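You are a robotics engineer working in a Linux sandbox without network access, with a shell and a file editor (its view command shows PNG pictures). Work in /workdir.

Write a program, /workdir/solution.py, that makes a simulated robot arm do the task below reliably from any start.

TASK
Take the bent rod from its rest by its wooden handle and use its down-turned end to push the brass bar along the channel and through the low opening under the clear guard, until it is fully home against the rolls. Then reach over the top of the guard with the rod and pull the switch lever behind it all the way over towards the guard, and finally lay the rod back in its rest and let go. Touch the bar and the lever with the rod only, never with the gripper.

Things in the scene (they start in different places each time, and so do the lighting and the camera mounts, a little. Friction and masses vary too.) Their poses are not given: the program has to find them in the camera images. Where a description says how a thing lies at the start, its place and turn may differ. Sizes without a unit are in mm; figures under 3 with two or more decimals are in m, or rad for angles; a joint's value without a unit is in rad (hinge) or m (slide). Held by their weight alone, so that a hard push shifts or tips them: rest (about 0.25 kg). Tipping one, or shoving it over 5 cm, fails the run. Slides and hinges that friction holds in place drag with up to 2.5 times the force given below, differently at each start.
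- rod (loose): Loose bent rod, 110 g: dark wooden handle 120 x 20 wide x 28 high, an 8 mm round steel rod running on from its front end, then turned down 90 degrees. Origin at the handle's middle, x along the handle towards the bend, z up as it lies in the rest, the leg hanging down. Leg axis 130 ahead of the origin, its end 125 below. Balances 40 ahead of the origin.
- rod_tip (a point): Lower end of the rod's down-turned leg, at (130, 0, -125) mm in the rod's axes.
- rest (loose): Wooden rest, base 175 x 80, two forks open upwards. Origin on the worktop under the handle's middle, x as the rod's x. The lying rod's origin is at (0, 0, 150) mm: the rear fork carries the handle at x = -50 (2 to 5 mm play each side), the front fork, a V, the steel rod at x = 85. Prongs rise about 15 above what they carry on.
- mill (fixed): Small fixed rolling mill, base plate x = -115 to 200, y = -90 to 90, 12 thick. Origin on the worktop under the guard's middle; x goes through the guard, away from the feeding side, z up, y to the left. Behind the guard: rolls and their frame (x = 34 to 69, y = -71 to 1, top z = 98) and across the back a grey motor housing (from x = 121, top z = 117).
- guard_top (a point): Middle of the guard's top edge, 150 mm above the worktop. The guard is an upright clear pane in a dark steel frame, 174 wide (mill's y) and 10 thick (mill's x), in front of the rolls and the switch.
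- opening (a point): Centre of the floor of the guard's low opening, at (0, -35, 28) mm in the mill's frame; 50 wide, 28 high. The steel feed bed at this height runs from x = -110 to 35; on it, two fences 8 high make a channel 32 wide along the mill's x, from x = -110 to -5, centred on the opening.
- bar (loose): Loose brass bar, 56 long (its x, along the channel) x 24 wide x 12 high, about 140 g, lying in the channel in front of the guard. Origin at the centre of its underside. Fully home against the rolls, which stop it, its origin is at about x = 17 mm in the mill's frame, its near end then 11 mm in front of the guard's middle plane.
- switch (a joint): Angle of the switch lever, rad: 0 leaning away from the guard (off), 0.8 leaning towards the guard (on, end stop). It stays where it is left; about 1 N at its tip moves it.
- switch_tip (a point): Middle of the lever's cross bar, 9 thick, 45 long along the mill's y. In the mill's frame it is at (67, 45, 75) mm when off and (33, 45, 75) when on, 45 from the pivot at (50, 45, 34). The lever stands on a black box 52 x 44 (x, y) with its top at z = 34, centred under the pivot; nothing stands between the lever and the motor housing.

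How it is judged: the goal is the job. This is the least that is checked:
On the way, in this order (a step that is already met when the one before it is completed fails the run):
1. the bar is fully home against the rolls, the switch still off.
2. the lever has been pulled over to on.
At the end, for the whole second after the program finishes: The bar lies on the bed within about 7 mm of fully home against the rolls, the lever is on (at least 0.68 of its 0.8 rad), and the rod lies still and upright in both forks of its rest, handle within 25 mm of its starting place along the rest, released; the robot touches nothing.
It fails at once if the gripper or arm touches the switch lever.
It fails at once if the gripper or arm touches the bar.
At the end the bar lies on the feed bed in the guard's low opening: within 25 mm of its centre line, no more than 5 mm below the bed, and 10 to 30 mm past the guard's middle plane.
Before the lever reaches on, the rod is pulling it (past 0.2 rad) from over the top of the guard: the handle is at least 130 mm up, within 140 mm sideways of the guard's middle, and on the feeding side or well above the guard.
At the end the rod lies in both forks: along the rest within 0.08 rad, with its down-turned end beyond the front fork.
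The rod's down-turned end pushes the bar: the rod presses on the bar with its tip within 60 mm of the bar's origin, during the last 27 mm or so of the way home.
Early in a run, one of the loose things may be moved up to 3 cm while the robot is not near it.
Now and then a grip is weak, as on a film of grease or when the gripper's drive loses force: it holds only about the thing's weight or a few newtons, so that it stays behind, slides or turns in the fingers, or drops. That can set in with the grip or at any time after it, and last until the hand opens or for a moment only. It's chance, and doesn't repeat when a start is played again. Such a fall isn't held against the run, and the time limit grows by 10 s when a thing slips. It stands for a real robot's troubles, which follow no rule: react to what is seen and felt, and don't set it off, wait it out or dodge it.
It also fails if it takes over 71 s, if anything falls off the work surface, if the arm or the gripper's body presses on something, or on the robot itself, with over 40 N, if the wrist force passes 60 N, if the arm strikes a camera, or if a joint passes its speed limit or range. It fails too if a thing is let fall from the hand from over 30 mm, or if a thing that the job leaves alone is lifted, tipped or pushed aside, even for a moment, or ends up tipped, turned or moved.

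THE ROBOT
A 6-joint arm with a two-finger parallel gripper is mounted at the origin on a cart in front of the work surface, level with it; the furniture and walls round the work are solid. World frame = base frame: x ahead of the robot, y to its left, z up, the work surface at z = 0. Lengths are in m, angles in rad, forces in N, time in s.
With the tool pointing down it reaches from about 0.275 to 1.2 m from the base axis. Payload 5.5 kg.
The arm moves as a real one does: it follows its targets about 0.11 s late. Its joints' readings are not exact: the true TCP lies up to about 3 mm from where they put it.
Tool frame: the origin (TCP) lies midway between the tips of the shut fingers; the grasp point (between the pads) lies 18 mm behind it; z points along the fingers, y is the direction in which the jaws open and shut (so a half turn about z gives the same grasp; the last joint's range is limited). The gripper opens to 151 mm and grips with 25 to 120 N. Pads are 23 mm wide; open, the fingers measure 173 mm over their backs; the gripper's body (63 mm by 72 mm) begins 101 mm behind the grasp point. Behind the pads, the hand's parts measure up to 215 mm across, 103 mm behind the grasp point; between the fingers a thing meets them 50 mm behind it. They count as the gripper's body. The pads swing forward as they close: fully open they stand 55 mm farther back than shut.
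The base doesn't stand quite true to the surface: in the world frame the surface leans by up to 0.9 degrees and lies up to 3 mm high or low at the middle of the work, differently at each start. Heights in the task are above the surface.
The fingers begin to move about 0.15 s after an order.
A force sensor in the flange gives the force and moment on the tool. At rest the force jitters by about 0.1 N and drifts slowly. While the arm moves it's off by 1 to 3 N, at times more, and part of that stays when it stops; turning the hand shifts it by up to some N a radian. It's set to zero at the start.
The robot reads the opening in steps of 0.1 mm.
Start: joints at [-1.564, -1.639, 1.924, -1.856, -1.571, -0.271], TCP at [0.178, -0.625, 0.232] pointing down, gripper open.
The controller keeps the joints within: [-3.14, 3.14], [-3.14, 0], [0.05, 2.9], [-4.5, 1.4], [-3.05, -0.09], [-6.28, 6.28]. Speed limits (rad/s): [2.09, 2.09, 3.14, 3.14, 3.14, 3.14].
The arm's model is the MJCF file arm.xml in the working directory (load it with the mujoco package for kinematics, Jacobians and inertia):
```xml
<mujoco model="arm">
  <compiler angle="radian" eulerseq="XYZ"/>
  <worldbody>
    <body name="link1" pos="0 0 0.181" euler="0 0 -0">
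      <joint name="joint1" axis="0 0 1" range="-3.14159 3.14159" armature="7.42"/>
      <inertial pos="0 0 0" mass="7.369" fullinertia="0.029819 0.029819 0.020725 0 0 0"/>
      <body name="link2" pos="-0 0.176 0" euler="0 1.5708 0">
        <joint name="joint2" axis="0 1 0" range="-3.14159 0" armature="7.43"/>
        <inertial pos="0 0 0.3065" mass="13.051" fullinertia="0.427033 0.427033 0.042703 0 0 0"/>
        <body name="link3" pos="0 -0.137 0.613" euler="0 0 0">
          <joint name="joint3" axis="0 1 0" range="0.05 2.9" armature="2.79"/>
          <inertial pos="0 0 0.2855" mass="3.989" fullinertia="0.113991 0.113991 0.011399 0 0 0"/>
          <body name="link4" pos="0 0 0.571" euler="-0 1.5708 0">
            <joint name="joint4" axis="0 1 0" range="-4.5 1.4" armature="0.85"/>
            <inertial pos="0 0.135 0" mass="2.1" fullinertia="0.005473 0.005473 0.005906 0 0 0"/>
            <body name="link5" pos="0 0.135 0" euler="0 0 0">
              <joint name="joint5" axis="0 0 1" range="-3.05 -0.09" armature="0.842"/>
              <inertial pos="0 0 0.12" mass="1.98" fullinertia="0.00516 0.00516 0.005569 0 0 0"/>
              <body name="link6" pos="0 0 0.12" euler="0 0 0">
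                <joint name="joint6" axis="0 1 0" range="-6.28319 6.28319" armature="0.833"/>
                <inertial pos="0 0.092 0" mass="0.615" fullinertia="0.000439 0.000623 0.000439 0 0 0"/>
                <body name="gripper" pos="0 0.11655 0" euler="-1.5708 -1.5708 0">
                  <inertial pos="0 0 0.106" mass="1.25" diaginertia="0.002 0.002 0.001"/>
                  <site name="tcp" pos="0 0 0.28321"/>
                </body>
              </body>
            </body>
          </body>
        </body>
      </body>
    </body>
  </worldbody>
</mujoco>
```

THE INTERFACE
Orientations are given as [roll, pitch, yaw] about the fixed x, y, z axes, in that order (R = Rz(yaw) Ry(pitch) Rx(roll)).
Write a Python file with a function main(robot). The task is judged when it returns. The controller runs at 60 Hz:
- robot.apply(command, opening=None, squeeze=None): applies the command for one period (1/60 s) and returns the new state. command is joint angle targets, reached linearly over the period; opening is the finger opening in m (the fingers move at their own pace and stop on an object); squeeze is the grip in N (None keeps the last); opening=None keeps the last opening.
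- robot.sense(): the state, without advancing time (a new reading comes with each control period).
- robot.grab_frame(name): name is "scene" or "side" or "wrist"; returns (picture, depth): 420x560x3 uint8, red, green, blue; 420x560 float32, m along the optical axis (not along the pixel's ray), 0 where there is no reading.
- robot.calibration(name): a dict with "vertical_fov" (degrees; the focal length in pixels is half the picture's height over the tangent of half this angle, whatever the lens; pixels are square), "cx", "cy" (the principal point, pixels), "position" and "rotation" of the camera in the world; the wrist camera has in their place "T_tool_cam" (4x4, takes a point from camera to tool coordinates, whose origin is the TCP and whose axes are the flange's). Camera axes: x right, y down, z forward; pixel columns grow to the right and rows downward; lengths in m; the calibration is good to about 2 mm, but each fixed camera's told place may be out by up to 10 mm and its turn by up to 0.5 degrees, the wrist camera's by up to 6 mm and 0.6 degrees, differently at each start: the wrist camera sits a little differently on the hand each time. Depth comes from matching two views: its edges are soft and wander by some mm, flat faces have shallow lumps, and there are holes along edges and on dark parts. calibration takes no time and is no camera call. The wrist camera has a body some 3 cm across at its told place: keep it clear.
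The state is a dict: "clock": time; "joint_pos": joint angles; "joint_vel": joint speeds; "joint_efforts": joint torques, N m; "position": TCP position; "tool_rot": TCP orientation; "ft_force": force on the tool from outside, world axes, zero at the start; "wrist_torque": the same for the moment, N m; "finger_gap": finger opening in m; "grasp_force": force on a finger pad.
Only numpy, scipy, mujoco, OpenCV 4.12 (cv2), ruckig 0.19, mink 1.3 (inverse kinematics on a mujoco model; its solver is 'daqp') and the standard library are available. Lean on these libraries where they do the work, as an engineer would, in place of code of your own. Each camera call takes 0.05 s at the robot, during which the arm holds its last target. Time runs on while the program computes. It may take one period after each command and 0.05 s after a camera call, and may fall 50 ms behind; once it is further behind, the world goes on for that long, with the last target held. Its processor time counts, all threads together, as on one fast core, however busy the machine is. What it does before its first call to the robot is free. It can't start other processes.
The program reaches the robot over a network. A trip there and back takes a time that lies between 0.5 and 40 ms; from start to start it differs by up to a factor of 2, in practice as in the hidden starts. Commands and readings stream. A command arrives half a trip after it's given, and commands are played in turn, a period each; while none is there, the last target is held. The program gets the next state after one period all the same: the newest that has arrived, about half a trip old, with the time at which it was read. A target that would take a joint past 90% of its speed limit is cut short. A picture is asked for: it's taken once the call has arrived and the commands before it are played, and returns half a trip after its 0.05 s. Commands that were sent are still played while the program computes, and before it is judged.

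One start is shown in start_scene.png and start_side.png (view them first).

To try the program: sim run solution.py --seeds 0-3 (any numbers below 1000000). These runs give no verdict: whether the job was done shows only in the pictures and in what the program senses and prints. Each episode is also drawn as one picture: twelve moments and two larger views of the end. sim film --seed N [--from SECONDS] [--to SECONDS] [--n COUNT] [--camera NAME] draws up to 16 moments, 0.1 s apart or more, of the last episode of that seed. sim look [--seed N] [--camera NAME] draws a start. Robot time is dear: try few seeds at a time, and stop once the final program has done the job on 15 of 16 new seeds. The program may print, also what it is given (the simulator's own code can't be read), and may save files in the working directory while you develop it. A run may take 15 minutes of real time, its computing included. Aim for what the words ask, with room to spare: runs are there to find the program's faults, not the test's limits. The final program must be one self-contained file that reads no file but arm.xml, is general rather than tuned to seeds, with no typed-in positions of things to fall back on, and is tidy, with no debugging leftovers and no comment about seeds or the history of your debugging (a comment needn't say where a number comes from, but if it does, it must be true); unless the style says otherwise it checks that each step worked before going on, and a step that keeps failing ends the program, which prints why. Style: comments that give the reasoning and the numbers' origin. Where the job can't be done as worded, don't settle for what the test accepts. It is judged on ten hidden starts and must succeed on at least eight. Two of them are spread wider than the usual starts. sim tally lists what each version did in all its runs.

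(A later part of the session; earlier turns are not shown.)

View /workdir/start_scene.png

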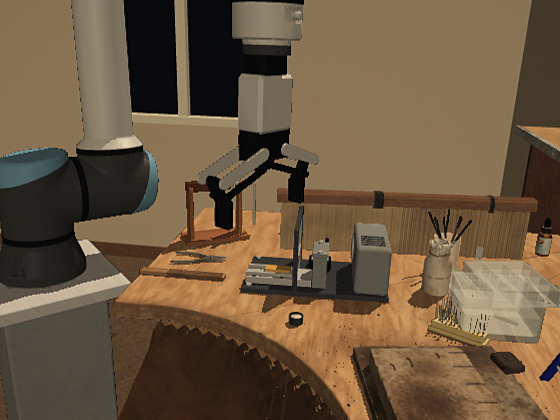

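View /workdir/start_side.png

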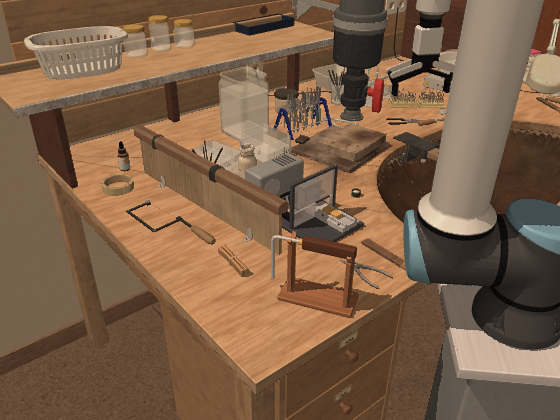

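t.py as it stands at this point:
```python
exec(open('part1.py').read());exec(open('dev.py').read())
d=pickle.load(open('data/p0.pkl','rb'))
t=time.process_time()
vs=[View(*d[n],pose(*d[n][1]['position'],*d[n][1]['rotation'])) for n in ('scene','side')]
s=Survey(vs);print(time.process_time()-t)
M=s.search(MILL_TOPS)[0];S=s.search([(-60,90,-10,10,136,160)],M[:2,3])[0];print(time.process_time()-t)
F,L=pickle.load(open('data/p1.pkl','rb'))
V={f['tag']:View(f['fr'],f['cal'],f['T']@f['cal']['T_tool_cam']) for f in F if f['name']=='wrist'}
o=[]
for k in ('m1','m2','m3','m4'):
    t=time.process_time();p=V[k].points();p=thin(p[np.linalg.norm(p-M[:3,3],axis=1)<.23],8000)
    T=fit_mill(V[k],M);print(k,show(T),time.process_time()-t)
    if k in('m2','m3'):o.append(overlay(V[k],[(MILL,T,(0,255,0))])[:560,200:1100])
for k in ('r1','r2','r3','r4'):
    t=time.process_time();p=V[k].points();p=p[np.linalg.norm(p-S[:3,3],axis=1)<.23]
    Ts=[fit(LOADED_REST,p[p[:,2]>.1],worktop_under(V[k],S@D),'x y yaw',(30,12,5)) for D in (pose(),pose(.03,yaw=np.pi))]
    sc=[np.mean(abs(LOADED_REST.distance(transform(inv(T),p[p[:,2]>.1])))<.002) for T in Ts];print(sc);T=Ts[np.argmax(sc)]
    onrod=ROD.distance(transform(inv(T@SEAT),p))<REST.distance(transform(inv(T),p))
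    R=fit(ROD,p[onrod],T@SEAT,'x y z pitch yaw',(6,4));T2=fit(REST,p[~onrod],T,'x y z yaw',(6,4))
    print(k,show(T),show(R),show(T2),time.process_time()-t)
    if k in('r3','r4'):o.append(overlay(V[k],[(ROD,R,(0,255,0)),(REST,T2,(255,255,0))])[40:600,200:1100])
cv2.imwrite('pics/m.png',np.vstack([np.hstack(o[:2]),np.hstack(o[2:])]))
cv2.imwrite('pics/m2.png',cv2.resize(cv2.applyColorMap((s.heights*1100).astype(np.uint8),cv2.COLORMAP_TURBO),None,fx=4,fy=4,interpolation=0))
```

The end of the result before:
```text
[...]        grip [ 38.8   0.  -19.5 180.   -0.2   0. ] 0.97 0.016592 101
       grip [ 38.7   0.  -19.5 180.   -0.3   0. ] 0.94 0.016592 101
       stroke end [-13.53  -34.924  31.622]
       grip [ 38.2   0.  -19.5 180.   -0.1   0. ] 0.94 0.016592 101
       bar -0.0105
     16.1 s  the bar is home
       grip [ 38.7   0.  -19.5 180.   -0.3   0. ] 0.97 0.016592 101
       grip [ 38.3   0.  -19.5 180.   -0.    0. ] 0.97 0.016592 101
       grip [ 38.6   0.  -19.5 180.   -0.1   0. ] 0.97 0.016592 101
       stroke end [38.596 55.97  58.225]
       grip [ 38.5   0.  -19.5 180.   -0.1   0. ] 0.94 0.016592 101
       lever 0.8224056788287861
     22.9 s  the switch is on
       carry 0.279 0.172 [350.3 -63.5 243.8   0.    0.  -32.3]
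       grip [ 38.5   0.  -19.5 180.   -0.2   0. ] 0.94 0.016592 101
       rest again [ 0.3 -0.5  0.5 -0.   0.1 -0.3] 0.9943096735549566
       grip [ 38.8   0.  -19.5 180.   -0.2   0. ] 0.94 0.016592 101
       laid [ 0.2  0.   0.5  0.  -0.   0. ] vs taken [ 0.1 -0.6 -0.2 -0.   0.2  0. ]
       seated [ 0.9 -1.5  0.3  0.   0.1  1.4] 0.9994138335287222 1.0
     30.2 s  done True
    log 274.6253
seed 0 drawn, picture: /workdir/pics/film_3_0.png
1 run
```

View /workdir/pics/film_3_0.png

```bash
cd /workdir; cat > lg.py <<'E'
import sys
exec(open('part1.py').read());exec(open('part2.py').read());exec(open('dev.py').read())
def load(k): return pickle.load(open(f'data/run_{k}.pkl','rb'))
def mk(f): return View(f['fr'],f['cal'],f['T']@f['mount'])
def trace(L,M,t0,t1,n=3):
    for l in L[::n]:
        if t0<=l['clock']<=t1:
            T=pose(*l['position'],*l['tool_rot']);tip=(inv(M)@T@inv(GRASP)@TIP)[:3,3]
            print('%.2f'%l['clock'],(tip*1e3).round(1),(l['ft_force']@M[:3,:3]).round(1),(l['wrist_torque']@M[:3,:3]).round(2),round(l['finger_gap']*1e3,1),round(l['grasp_force']))
def sheet(F,idx,out='pics/m.png',cols=4):
    o=[]
    for i in idx:
        f=F[i];im=f['fr'][0][...,::-1].copy();cv2.putText(im,'%d t=%.1f'%(i,f['st']['clock']),(5,15),0,.5,(0,255,255));o.append(im)
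    while len(o)%cols:o.append(o[0]*0)
    cv2.imwrite(out,np.vstack([np.hstack(o[i:i+cols]) for i in range(0,len(o),cols)]))
E
python - <<'E'
exec(open('lg.py').read())
F,L=load('274.6253');M=F[-1]['mill']
trace(L,M,11.5,15.6,4);print();trace(L,M,19,22.2,4);print();trace(L,F[-1]['rest'],5.2,6.8,4);print();trace(L,F[-1]['rest'],27.6,29.6,4)
sheet(F,[4,5,6,9,10,11,13,14,15,16,17])
print(len(F))
E
```

View /workdir/pics/m.png

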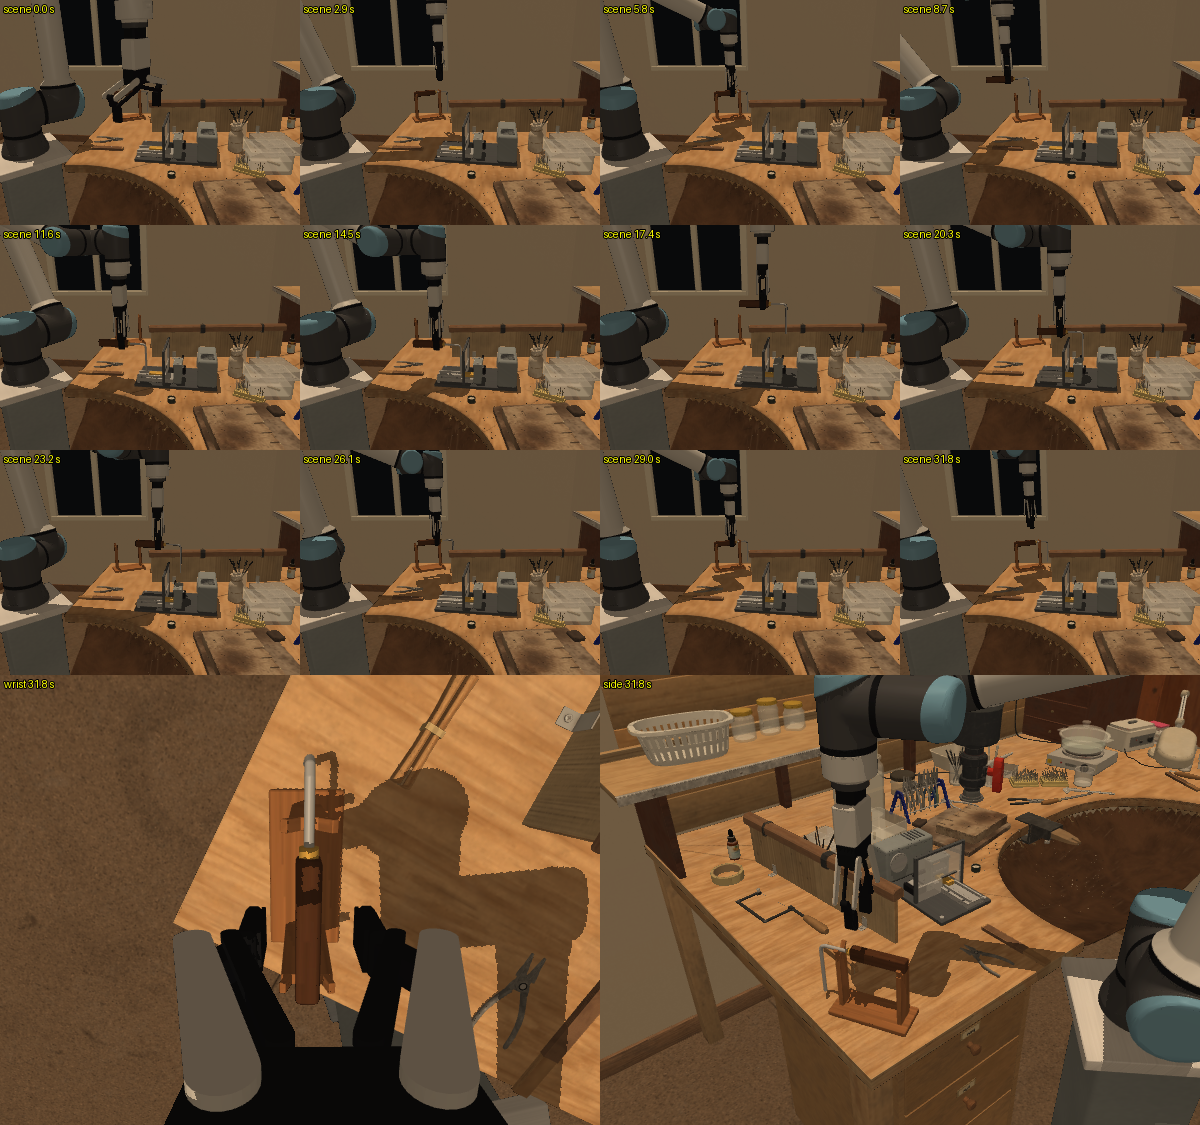

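```text
11.51 [-75.2 -34.9  36.2] [-2.8 -2.9 -2. ] [-0.12  0.08  0.01] 16.6 101
11.57 [-75.3 -34.9  33.8] [-2.7 -2.7 -1.5] [-0.12  0.07  0.02] 16.6 101
11.64 [-75.3 -34.9  32.9] [-3.1 -3.3 -0.6] [-0.12  0.08  0.03] 16.6 101
11.71 [-75.2 -34.9  32.6] [-3.  -2.9 -0.7] [-0.11  0.11  0.03] 16.6 101
11.78 [-74.6 -34.9  32.5] [-3.2 -2.8 -0.8] [-0.12  0.18  0.02] 16.6 101
11.84 [-72.8 -34.9  32.6] [-3.  -3.4 -1.3] [-0.12  0.16  0.02] 16.6 101
11.91 [-70.  -35.   32.6] [-2.6 -2.4 -0.9] [-0.1   0.1   0.03] 16.6 101
11.97 [-66.8 -35.   32.6] [-3.5 -3.3 -1.3] [-0.15  0.56  0.03] 16.6 101
12.04 [-63.5 -35.   32.6] [-3.4 -3.3 -1.6] [-0.14  0.25  0.03] 16.6 101
12.11 [-60.4 -35.   32.6] [-2.9 -2.7 -0.7] [-0.11  0.15  0.03] 16.6 101
12.18 [-57.9 -35.   32.6] [-2.7 -3.2 -2. ] [-0.14  0.1   0.03] 16.6 101
12.24 [-56.7 -35.   32.6] [-3.3 -2.9 -1.3] [-0.13  0.13  0.02] 16.6 101
12.39 [-56.2 -35.   32.6] [-4.  -2.9 -1. ] [-0.14  0.25  0.04] 16.6 101
12.46 [-56.2 -35.   32.6] [-4.3 -3.1 -1.2] [-0.14  0.26  0.03] 16.6 101
12.53 [-56.1 -35.   32.6] [-4.4 -3.  -1.2] [-0.13  0.29  0.03] 16.6 101
12.59 [-55.6 -34.9  32.5] [-4.9 -2.7 -1.2] [-0.12  0.36  0.03] 16.6 101
12.66 [-53.8 -34.9  32.5] [-3.8 -2.6 -1. ] [-0.12  0.34  0.02] 16.6 101
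12.72 [-51.  -34.9  32.6] [-3.7 -2.9 -1.1] [-0.13  0.27  0.03] 16.6 101
12.79 [-47.8 -35.   32.7] [-3.7 -2.3 -1.6] [-0.11  0.23  0.03] 16.6 101
12.86 [-44.4 -35.   32.7] [-3.1 -3.4 -1.3] [-0.13  0.21  0.02] 16.6 101
12.93 [-41.2 -35.   32.7] [-2.4 -3.3 -1.5] [-0.13  0.15  0.02] 16.6 101
12.99 [-38.7 -35.   32.8] [-2.2 -3.3 -1.1] [-0.13  0.08  0.02] 16.6 101
13.06 [-37.4 -35.   32.8] [-2.6 -2.7 -1. ] [-0.11  0.14  0.02] 16.6 101
13.21 [-36.9 -35.   32.8] [-3.1 -2.8 -0.9] [-0.13  0.22  0.02] 16.6 101
13.28 [-36.9 -35.   32.8] [-3.1 -2.8 -1.2] [-0.12  0.22  0.01] 16.6 101
13.34 [-36.9 -35.   32.8] [-3.6 -2.9 -0.8] [-0.13  0.27  0.02] 16.6 101
13.41 [-36.3 -34.9  32.8] [-4.3 -3.1 -1. ] [-0.13  0.37  0.03] 16.6 101
13.47 [-34.6 -34.9  32.7] [-4.6 -3.4 -1.1] [-0.13  0.36  0.02] 16.6 101
13.54 [-31.8 -34.9  32.7] [-4.3 -2.6 -1.4] [-0.11  0.29  0.04] 16.6 101
13.61 [-28.6 -35.   32.8] [-3.2 -2.9 -1.3] [-0.13  0.23  0.02] 16.6 101
13.68 [-25.3 -35.   32.8] [-3.3 -3.  -1.2] [-0.14  0.22  0.02] 16.6 101
13.74 [-22.1 -35.   32.8] [-2.7 -2.7 -1.2] [-0.11  0.15  0.02] 16.6 101
13.81 [-19.6 -35.   32.8] [-3.  -3.2 -0.9] [-0.11  0.1   0.02] 16.6 101
13.88 [-18.4 -35.   32.8] [-3.6 -2.9 -0.8] [-0.12  0.14  0.03] 16.6 101
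14.03 [-17.9 -35.   32.7] [-4.1 -3.  -0.8] [-0.12  0.25  0.03] 16.6 101
14.09 [-17.9 -35.   32.7] [-4.2 -3.1 -1. ] [-0.12  0.27  0.04] 16.6 101
14.16 [-17.9 -35.   32.7] [-4.2 -3.  -0.8] [-0.12  0.28  0.03] 16.6 101
14.22 [-17.7 -35.   32.7] [-4.5 -2.9 -0.8] [-0.13  0.28  0.03] 16.6 101
14.29 [-17.2 -35.   32.7] [-4.2 -2.9 -1. ] [-0.13  0.25  0.03] 16.6 101
14.36 [-16.7 -35.   32.7] [-3.9 -3.2 -1.1] [-0.13  0.24  0.03] 16.6 101
14.43 [-16.2 -35.   32.7] [-3.5 -3.4 -1.2] [-0.13  0.24  0.02] 16.6 101
14.49 [-15.6 -35.   32.7] [-3.4 -3.1 -1. ] [-0.13  0.22  0.02] 16.6 101
14.56 [-15.1 -35.   32.7] [-3.3 -3.6 -1. ] [-0.14  0.23  0.02] 16.6 101
14.62 [-14.6 -35.   32.7] [-3.2 -3.6 -1.5] [-0.15  0.23  0.02] 16.6 101
14.69 [-14.  -35.   32.7] [-3.5 -3.1 -1.6] [-0.13  0.24  0.02] 16.6 101
14.76 [-13.5 -35.   32.7] [-3.9 -3.2 -1.6] [-0.14  0.51  0.02] 16.6 101
14.82 [-13.1 -34.9  32.6] [-4.8 -3.1 -1. ] [-0.15  0.88  0.03] 16.6 101
14.89 [-12.7 -34.9  32.5] [-5.3 -3.2 -0.6] [-0.14  1.28  0.03] 16.6 101
14.96 [-12.3 -34.9  32.5] [-6.5 -3.  -0.7] [-0.13  1.7   0.03] 16.6 101
15.03 [-12.2 -34.9  32.3] [-5.8 -3.4 -1.2] [-0.17  1.55  0.03] 16.6 101
15.09 [-12.9 -34.9  32.2] [-4.5 -3.3 -1.3] [-0.16  0.79  0.02] 16.6 101
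15.16 [-14.1 -34.9  32.5] [-2.3 -3.8 -1.5] [-0.16 -0.08  0.01] 16.6 101
15.22 [-16.6 -34.9  33. ] [-2.6 -3.  -0.9] [-0.14  0.06  0.01] 16.6 101
15.29 [-19.2 -34.9  33.6] [-3.  -2.8 -1.9] [-0.13  0.16  0.01] 16.6 101
15.36 [-20.8 -34.9  35.4] [-2.2 -3.3 -3.3] [-0.14  0.09  0.02] 16.6 101
15.43 [-22.  -34.8  39.9] [-2.  -2.4 -2.5] [-0.11  0.06  0.  ] 16.6 101
15.49 [-23.2 -34.9  46.9] [-3.  -3.5 -1.1] [-0.14  0.09  0.02] 16.6 101
15.56 [-24.2 -34.9  54. ] [-1.8 -3.7 -0.5] [-0.18  0.07  0.02] 16.6 101

19.06 [93.  56.  58.8] [-1.7 -3.1 -0.8] [-0.12  0.04  0.01] 16.6 101
19.12 [93.1 56.  58.8] [-1.5 -3.  -0.9] [-0.13  0.02  0.01] 16.6 101
19.19 [92.9 56.  58.8] [-1.9 -3.  -1. ] [-0.13 -0.01  0.01] 16.6 101
19.26 [91.8 55.9 58.8] [-1.8 -2.9 -1.3] [-0.11 -0.06  0.01] 16.6 101
19.32 [89.5 56.  58.8] [-2.1 -3.5 -1.6] [-0.15  0.01  0.02] 16.6 101
19.39 [86.4 56.  58.8] [-2.4 -3.2 -1.6] [-0.14  0.05  0.02] 16.6 101
19.46 [83.1 56.  58.8] [-2.6 -2.8 -1. ] [-0.11  0.06  0.02] 16.6 101
19.52 [79.8 56.  58.8] [-2.1 -2.9 -1.2] [-0.11  0.06  0.02] 16.6 101
19.59 [76.5 56.  58.8] [-2.9 -2.2 -1.4] [-0.1   0.09  0.02] 16.6 101
19.66 [73.4 56.  58.8] [-3.9 -2.8 -0.9] [-0.12  0.16  0.02] 16.6 101
19.73 [71.2 56.  58.8] [-1.9 -3.1 -1. ] [-0.12 -0.42  0.01] 16.6 101
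19.79 [70.4 56.  59. ] [-1.6 -3.1 -0.7] [-0.11 -0.55  0.02] 16.6 101
19.94 [70.1 56.  59.1] [-1.2 -2.9 -0.8] [-0.09 -0.6   0.02] 16.6 101
20.01 [70.1 56.  59.1] [-1.3 -3.  -0.9] [-0.08 -0.61  0.02] 16.6 101
20.07 [70.  56.  59.1] [-0.9 -2.7 -0.8] [-0.07 -0.66  0.02] 16.6 101
20.14 [69.2 56.  59. ] [-0.4 -3.1 -0.8] [-0.1  -0.75  0.02] 16.6 101
20.21 [67.1 56.  59. ] [-0.8 -3.3 -0.9] [-0.13 -0.76  0.02] 16.6 101
20.27 [64.1 56.  59. ] [-0.1 -3.4 -1.3] [-0.13 -0.72  0.  ] 16.6 101
20.34 [60.8 56.  58.9] [-0.4 -3.4 -0.8] [-0.13 -0.69  0.  ] 16.6 101
20.41 [57.4 56.  58.8] [-1.2 -2.9 -1. ] [-0.13 -0.66  0.01] 16.6 101
20.48 [54.  56.  58.8] [-0.6 -2.4 -1. ] [-0.11 -0.66  0.  ] 16.6 101
20.54 [50.7 56.  58.7] [-1.1 -2.9 -0.9] [-0.2  -0.57 -0.01] 16.6 101
20.61 [48.  56.  58.6] [-1.6 -2.6 -1.7] [-0.17 -0.46  0.  ] 16.6 101
20.68 [46.6 56.  58.6] [-1.3 -2.6 -2. ] [-0.13 -0.46  0.  ] 16.6 101
20.82 [46.  56.  58.5] [-1.2 -2.9 -1.3] [-0.13 -0.49  0.01] 16.6 101
20.89 [46.  56.  58.5] [-1.2 -2.9 -1.3] [-0.11 -0.49  0.02] 16.6 101
20.96 [45.9 56.  58.5] [-1.1 -2.6 -1.3] [-0.11 -0.52  0.01] 16.6 101
21.02 [45.7 56.  58.5] [-1.4 -2.6 -1.3] [-0.1  -0.52  0.01] 16.6 101
21.09 [45.3 56.  58.5] [-0.9 -2.7 -1.3] [-0.12 -0.53  0.01] 16.6 101
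21.16 [44.8 56.  58.5] [-1.1 -2.9 -1.3] [-0.12 -0.52  0.01] 16.6 101
21.23 [44.3 56.  58.5] [-0.9 -2.7 -0.9] [-0.12 -0.52  0.02] 16.6 101
21.29 [43.8 56.  58.6] [-1.6 -2.5 -1.4] [-0.12 -0.51  0.02] 16.6 101
21.36 [43.2 56.  58.6] [-1.6 -2.8 -0.6] [-0.11 -0.52  0.02] 16.6 101
21.43 [42.7 56.  58.6] [-1.5 -2.2 -1.2] [-0.11 -0.53  0.01] 16.6 101
21.49 [42.2 56.  58.6] [-2.  -2.7 -1.5] [-0.12 -0.51  0.02] 16.6 101
21.56 [41.7 56.  58.6] [-1.5 -2.6 -2. ] [-0.12 -0.53  0.02] 16.6 101
21.62 [41.1 56.  58.6] [-1.2 -2.8 -1.9] [-0.13 -0.56  0.01] 16.6 101
21.69 [40.6 56.  58.6] [-1.5 -2.8 -1.8] [-0.13 -0.54  0.01] 16.6 101
21.76 [40.1 56.  58.7] [-0.8 -2.2 -1.9] [-0.12 -0.94  0.01] 16.6 101
21.82 [39.8 56.  58.8] [ 0.7 -2.2 -2.1] [-0.12 -1.41  0.01] 16.6 101
21.89 [39.4 56.  58.9] [ 1.6 -2.8 -2.4] [-0.13 -1.86 -0.  ] 16.6 101
21.96 [39.2 56.  59. ] [ 0.9 -2.5 -2.1] [-0.16 -1.89  0.01] 16.6 101
22.02 [39.6 56.  59.1] [-0.6 -2.6 -0.4] [-0.07 -1.07  0.03] 16.6 101
22.09 [40.6 56.  59. ] [-3.2 -2.9 -0.7] [-0.12  0.    0.01] 16.6 101
22.16 [43.2 56.  58.6] [-3.8 -3.2 -1.8] [-0.14  0.18  0.01] 16.6 101

5.21 [130.   -0.   84.6] [-6.8 -5.1  0.1] [-0.2   0.22  0.05] 50.0 0
5.28 [130.2  -0.1  77.6] [-6.7 -4.9  1.1] [-0.19  0.22  0.05] 50.0 0
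5.34 [130.5  -0.1  67.9] [-7.1 -4.3  1.7] [-0.17  0.2   0.06] 50.0 0
5.41 [130.5  -0.3  55.8] [-7.3 -4.1 -0.2] [-0.18  0.18  0.05] 50.0 0
5.47 [130.2  -0.5  43.4] [-6.9 -4.4 -0.9] [-0.18  0.19  0.05] 50.0 0
5.54 [129.8  -0.6  33.6] [-6.7 -4.5 -1.5] [-0.19  0.2   0.05] 50.0 0
5.61 [129.7  -0.7  27.8] [-7.2 -4.  -1.2] [-0.19  0.23  0.06] 50.0 0
5.67 [129.7  -0.7  25.5] [-6.3 -4.5 -0.4] [-0.19  0.2   0.05] 50.0 0
5.74 [129.9  -0.7  25. ] [-6.1 -4.6  0.1] [-0.19  0.18  0.05] 50.0 0
5.81 [130.1  -0.7  25.1] [-6.6 -4.1 -0.3] [-0.19  0.19  0.05] 43.7 0
5.88 [130.1  -0.7  25.1] [-6.5 -4.6 -0.1] [-0.18  0.18  0.05] 33.1 0
5.94 [130.2  -0.7  25.1] [-6.5 -4.5 -0.3] [-0.18  0.19  0.05] 22.3 0
6.01 [130.9  -0.6  25.9] [-7.  -3.6  6.4] [-0.13  0.33  0.07] 16.6 100
6.08 [130.9  -0.6  25.9] [-6.9 -3.9  6.5] [-0.13  0.26  0.05] 16.6 100
6.14 [130.9  -0.6  25.9] [-6.9 -3.7  6.4] [-0.12  0.26  0.06] 16.6 100
6.21 [130.9  -0.6  25.9] [-6.1 -3.8  4.7] [-0.08 -0.03  0.05] 16.6 100
6.28 [130.4  -0.6  26.2] [-7.  -3.9 -2.5] [-0.18  0.21  0.06] 16.6 100
6.34 [129.8  -0.7  28.5] [-6.7 -4.1 -2.9] [-0.17  0.22  0.06] 16.6 101
6.41 [129.6  -0.6  34. ] [-6.9 -4.7 -2.3] [-0.21  0.21  0.05] 16.6 101
6.47 [129.8  -0.5  41.3] [-7.3 -4.1 -1. ] [-0.18  0.21  0.05] 16.6 101
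6.54 [130.2  -0.4  48.3] [-7.1 -4.9 -0.4] [-0.19  0.2   0.06] 16.6 101
6.61 [130.4  -0.3  52.9] [-6.9 -4.4 -0.4] [-0.18  0.2   0.06] 16.6 101
6.67 [130.4  -0.3  54.7] [-7.  -3.9 -0.7] [-0.17  0.22  0.05] 16.6 101
6.74 [130.2  -0.3  55.1] [-7.  -3.8 -1.5] [-0.18  0.21  0.05] 16.6 101

27.66 [130.8   0.2  45.6] [-7.1 -4.  -0.6] [-0.18  0.22  0.06] 16.6 101
27.73 [130.9   0.2  45.6] [-7.3 -4.2 -0.7] [-0.18  0.22  0.06] 16.6 101
27.79 [131.    0.2  45.4] [-7.3 -4.2 -0.3] [-0.18  0.22  0.05] 16.6 101
27.86 [131.    0.2  44.5] [-7.3 -4.3 -0.4] [-0.17  0.22  0.05] 16.6 101
27.93 [131.    0.2  43.1] [-7.3 -4.6 -0.8] [-0.18  0.23  0.05] 16.6 101
27.99 [130.9   0.2  41.4] [-7.3 -4.6 -0.7] [-0.19  0.23  0.05] 16.6 101
28.06 [130.9   0.2  39.7] [-6.4 -4.4 -0.6] [-0.19  0.21  0.05] 16.6 101
28.12 [130.9   0.1  38.1] [-6.9 -3.8 -0.5] [-0.17  0.22  0.05] 16.6 101
28.19 [130.9   0.1  36.4] [-6.9 -4.7 -1.1] [-0.19  0.21  0.04] 16.6 101
28.26 [130.9   0.1  34.7] [-7.4 -4.3 -1.2] [-0.19  0.22  0.06] 16.6 101
28.32 [130.9   0.1  33.1] [-6.6 -4.4 -0.4] [-0.18  0.21  0.06] 16.6 101
28.39 [130.9   0.1  31.4] [-6.3 -4.1 -0.8] [-0.17  0.19  0.05] 16.6 101
28.46 [130.9   0.   29.7] [-6.9 -4.2 -1.5] [-0.18  0.21  0.04] 16.6 101
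28.52 [130.9   0.   28.1] [-6.5 -4.8 -0.9] [-0.19  0.2   0.05] 16.6 101
28.59 [130.9   0.   26.4] [-6.3 -4.3 -0.4] [-0.19  0.23  0.05] 16.6 101
28.66 [131.8   0.1  25.9] [-11.1  -4.2  23.1] [-0.33  2.37  0.05] 16.6 105
28.73 [132.2   0.2  26.3] [-4.7 -3.2  6.1] [-0.05 -0.18  0.04] 16.6 102
28.79 [131.6   0.1  26.3] [-6.2 -3.6  2. ] [-0.15  0.17  0.05] 16.6 101
28.86 [131.3   0.   26.3] [-6.4 -3.3  1.8] [-0.14  0.16  0.06] 16.6 101
28.93 [131.3   0.   26.3] [-6.3 -3.8  1.9] [-0.15  0.13  0.06] 16.6 101
28.99 [131.3   0.   26.3] [-6.2 -3.7  2. ] [-0.15  0.12  0.06] 16.6 101
29.06 [131.2   0.   26.3] [-6.9 -3.5 -0.3] [-0.16  0.13  0.05] 18.3 53
29.12 [131.   -0.   26.1] [-6.8 -3.9  0.3] [-0.17  0.22  0.06] 28.2 0
29.19 [131.   -0.   26.1] [-7.  -4.3  0.3] [-0.17  0.22  0.06] 38.8 0
29.26 [131.  -0.  26.] [-7.1 -3.9  0.2] [-0.17  0.22  0.05] 49.0 0
29.32 [131.    0.   26.1] [-6.7 -4.2  0.4] [-0.18  0.21  0.05] 50.0 0
29.39 [131.  -0.  26.] [-6.9 -4.  -0.2] [-0.17  0.22  0.06] 50.0 0
29.46 [131.  -0.  26.] [-7.1 -3.9  0.1] [-0.17  0.22  0.06] 50.0 0
29.52 [130.9  -0.   26.2] [-7.2 -3.8 -0.7] [-0.17  0.22  0.05] 50.0 0
29.59 [130.6  -0.   28.1] [-7.8 -4.3 -2.6] [-0.2   0.24  0.06] 50.0 0
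18
```

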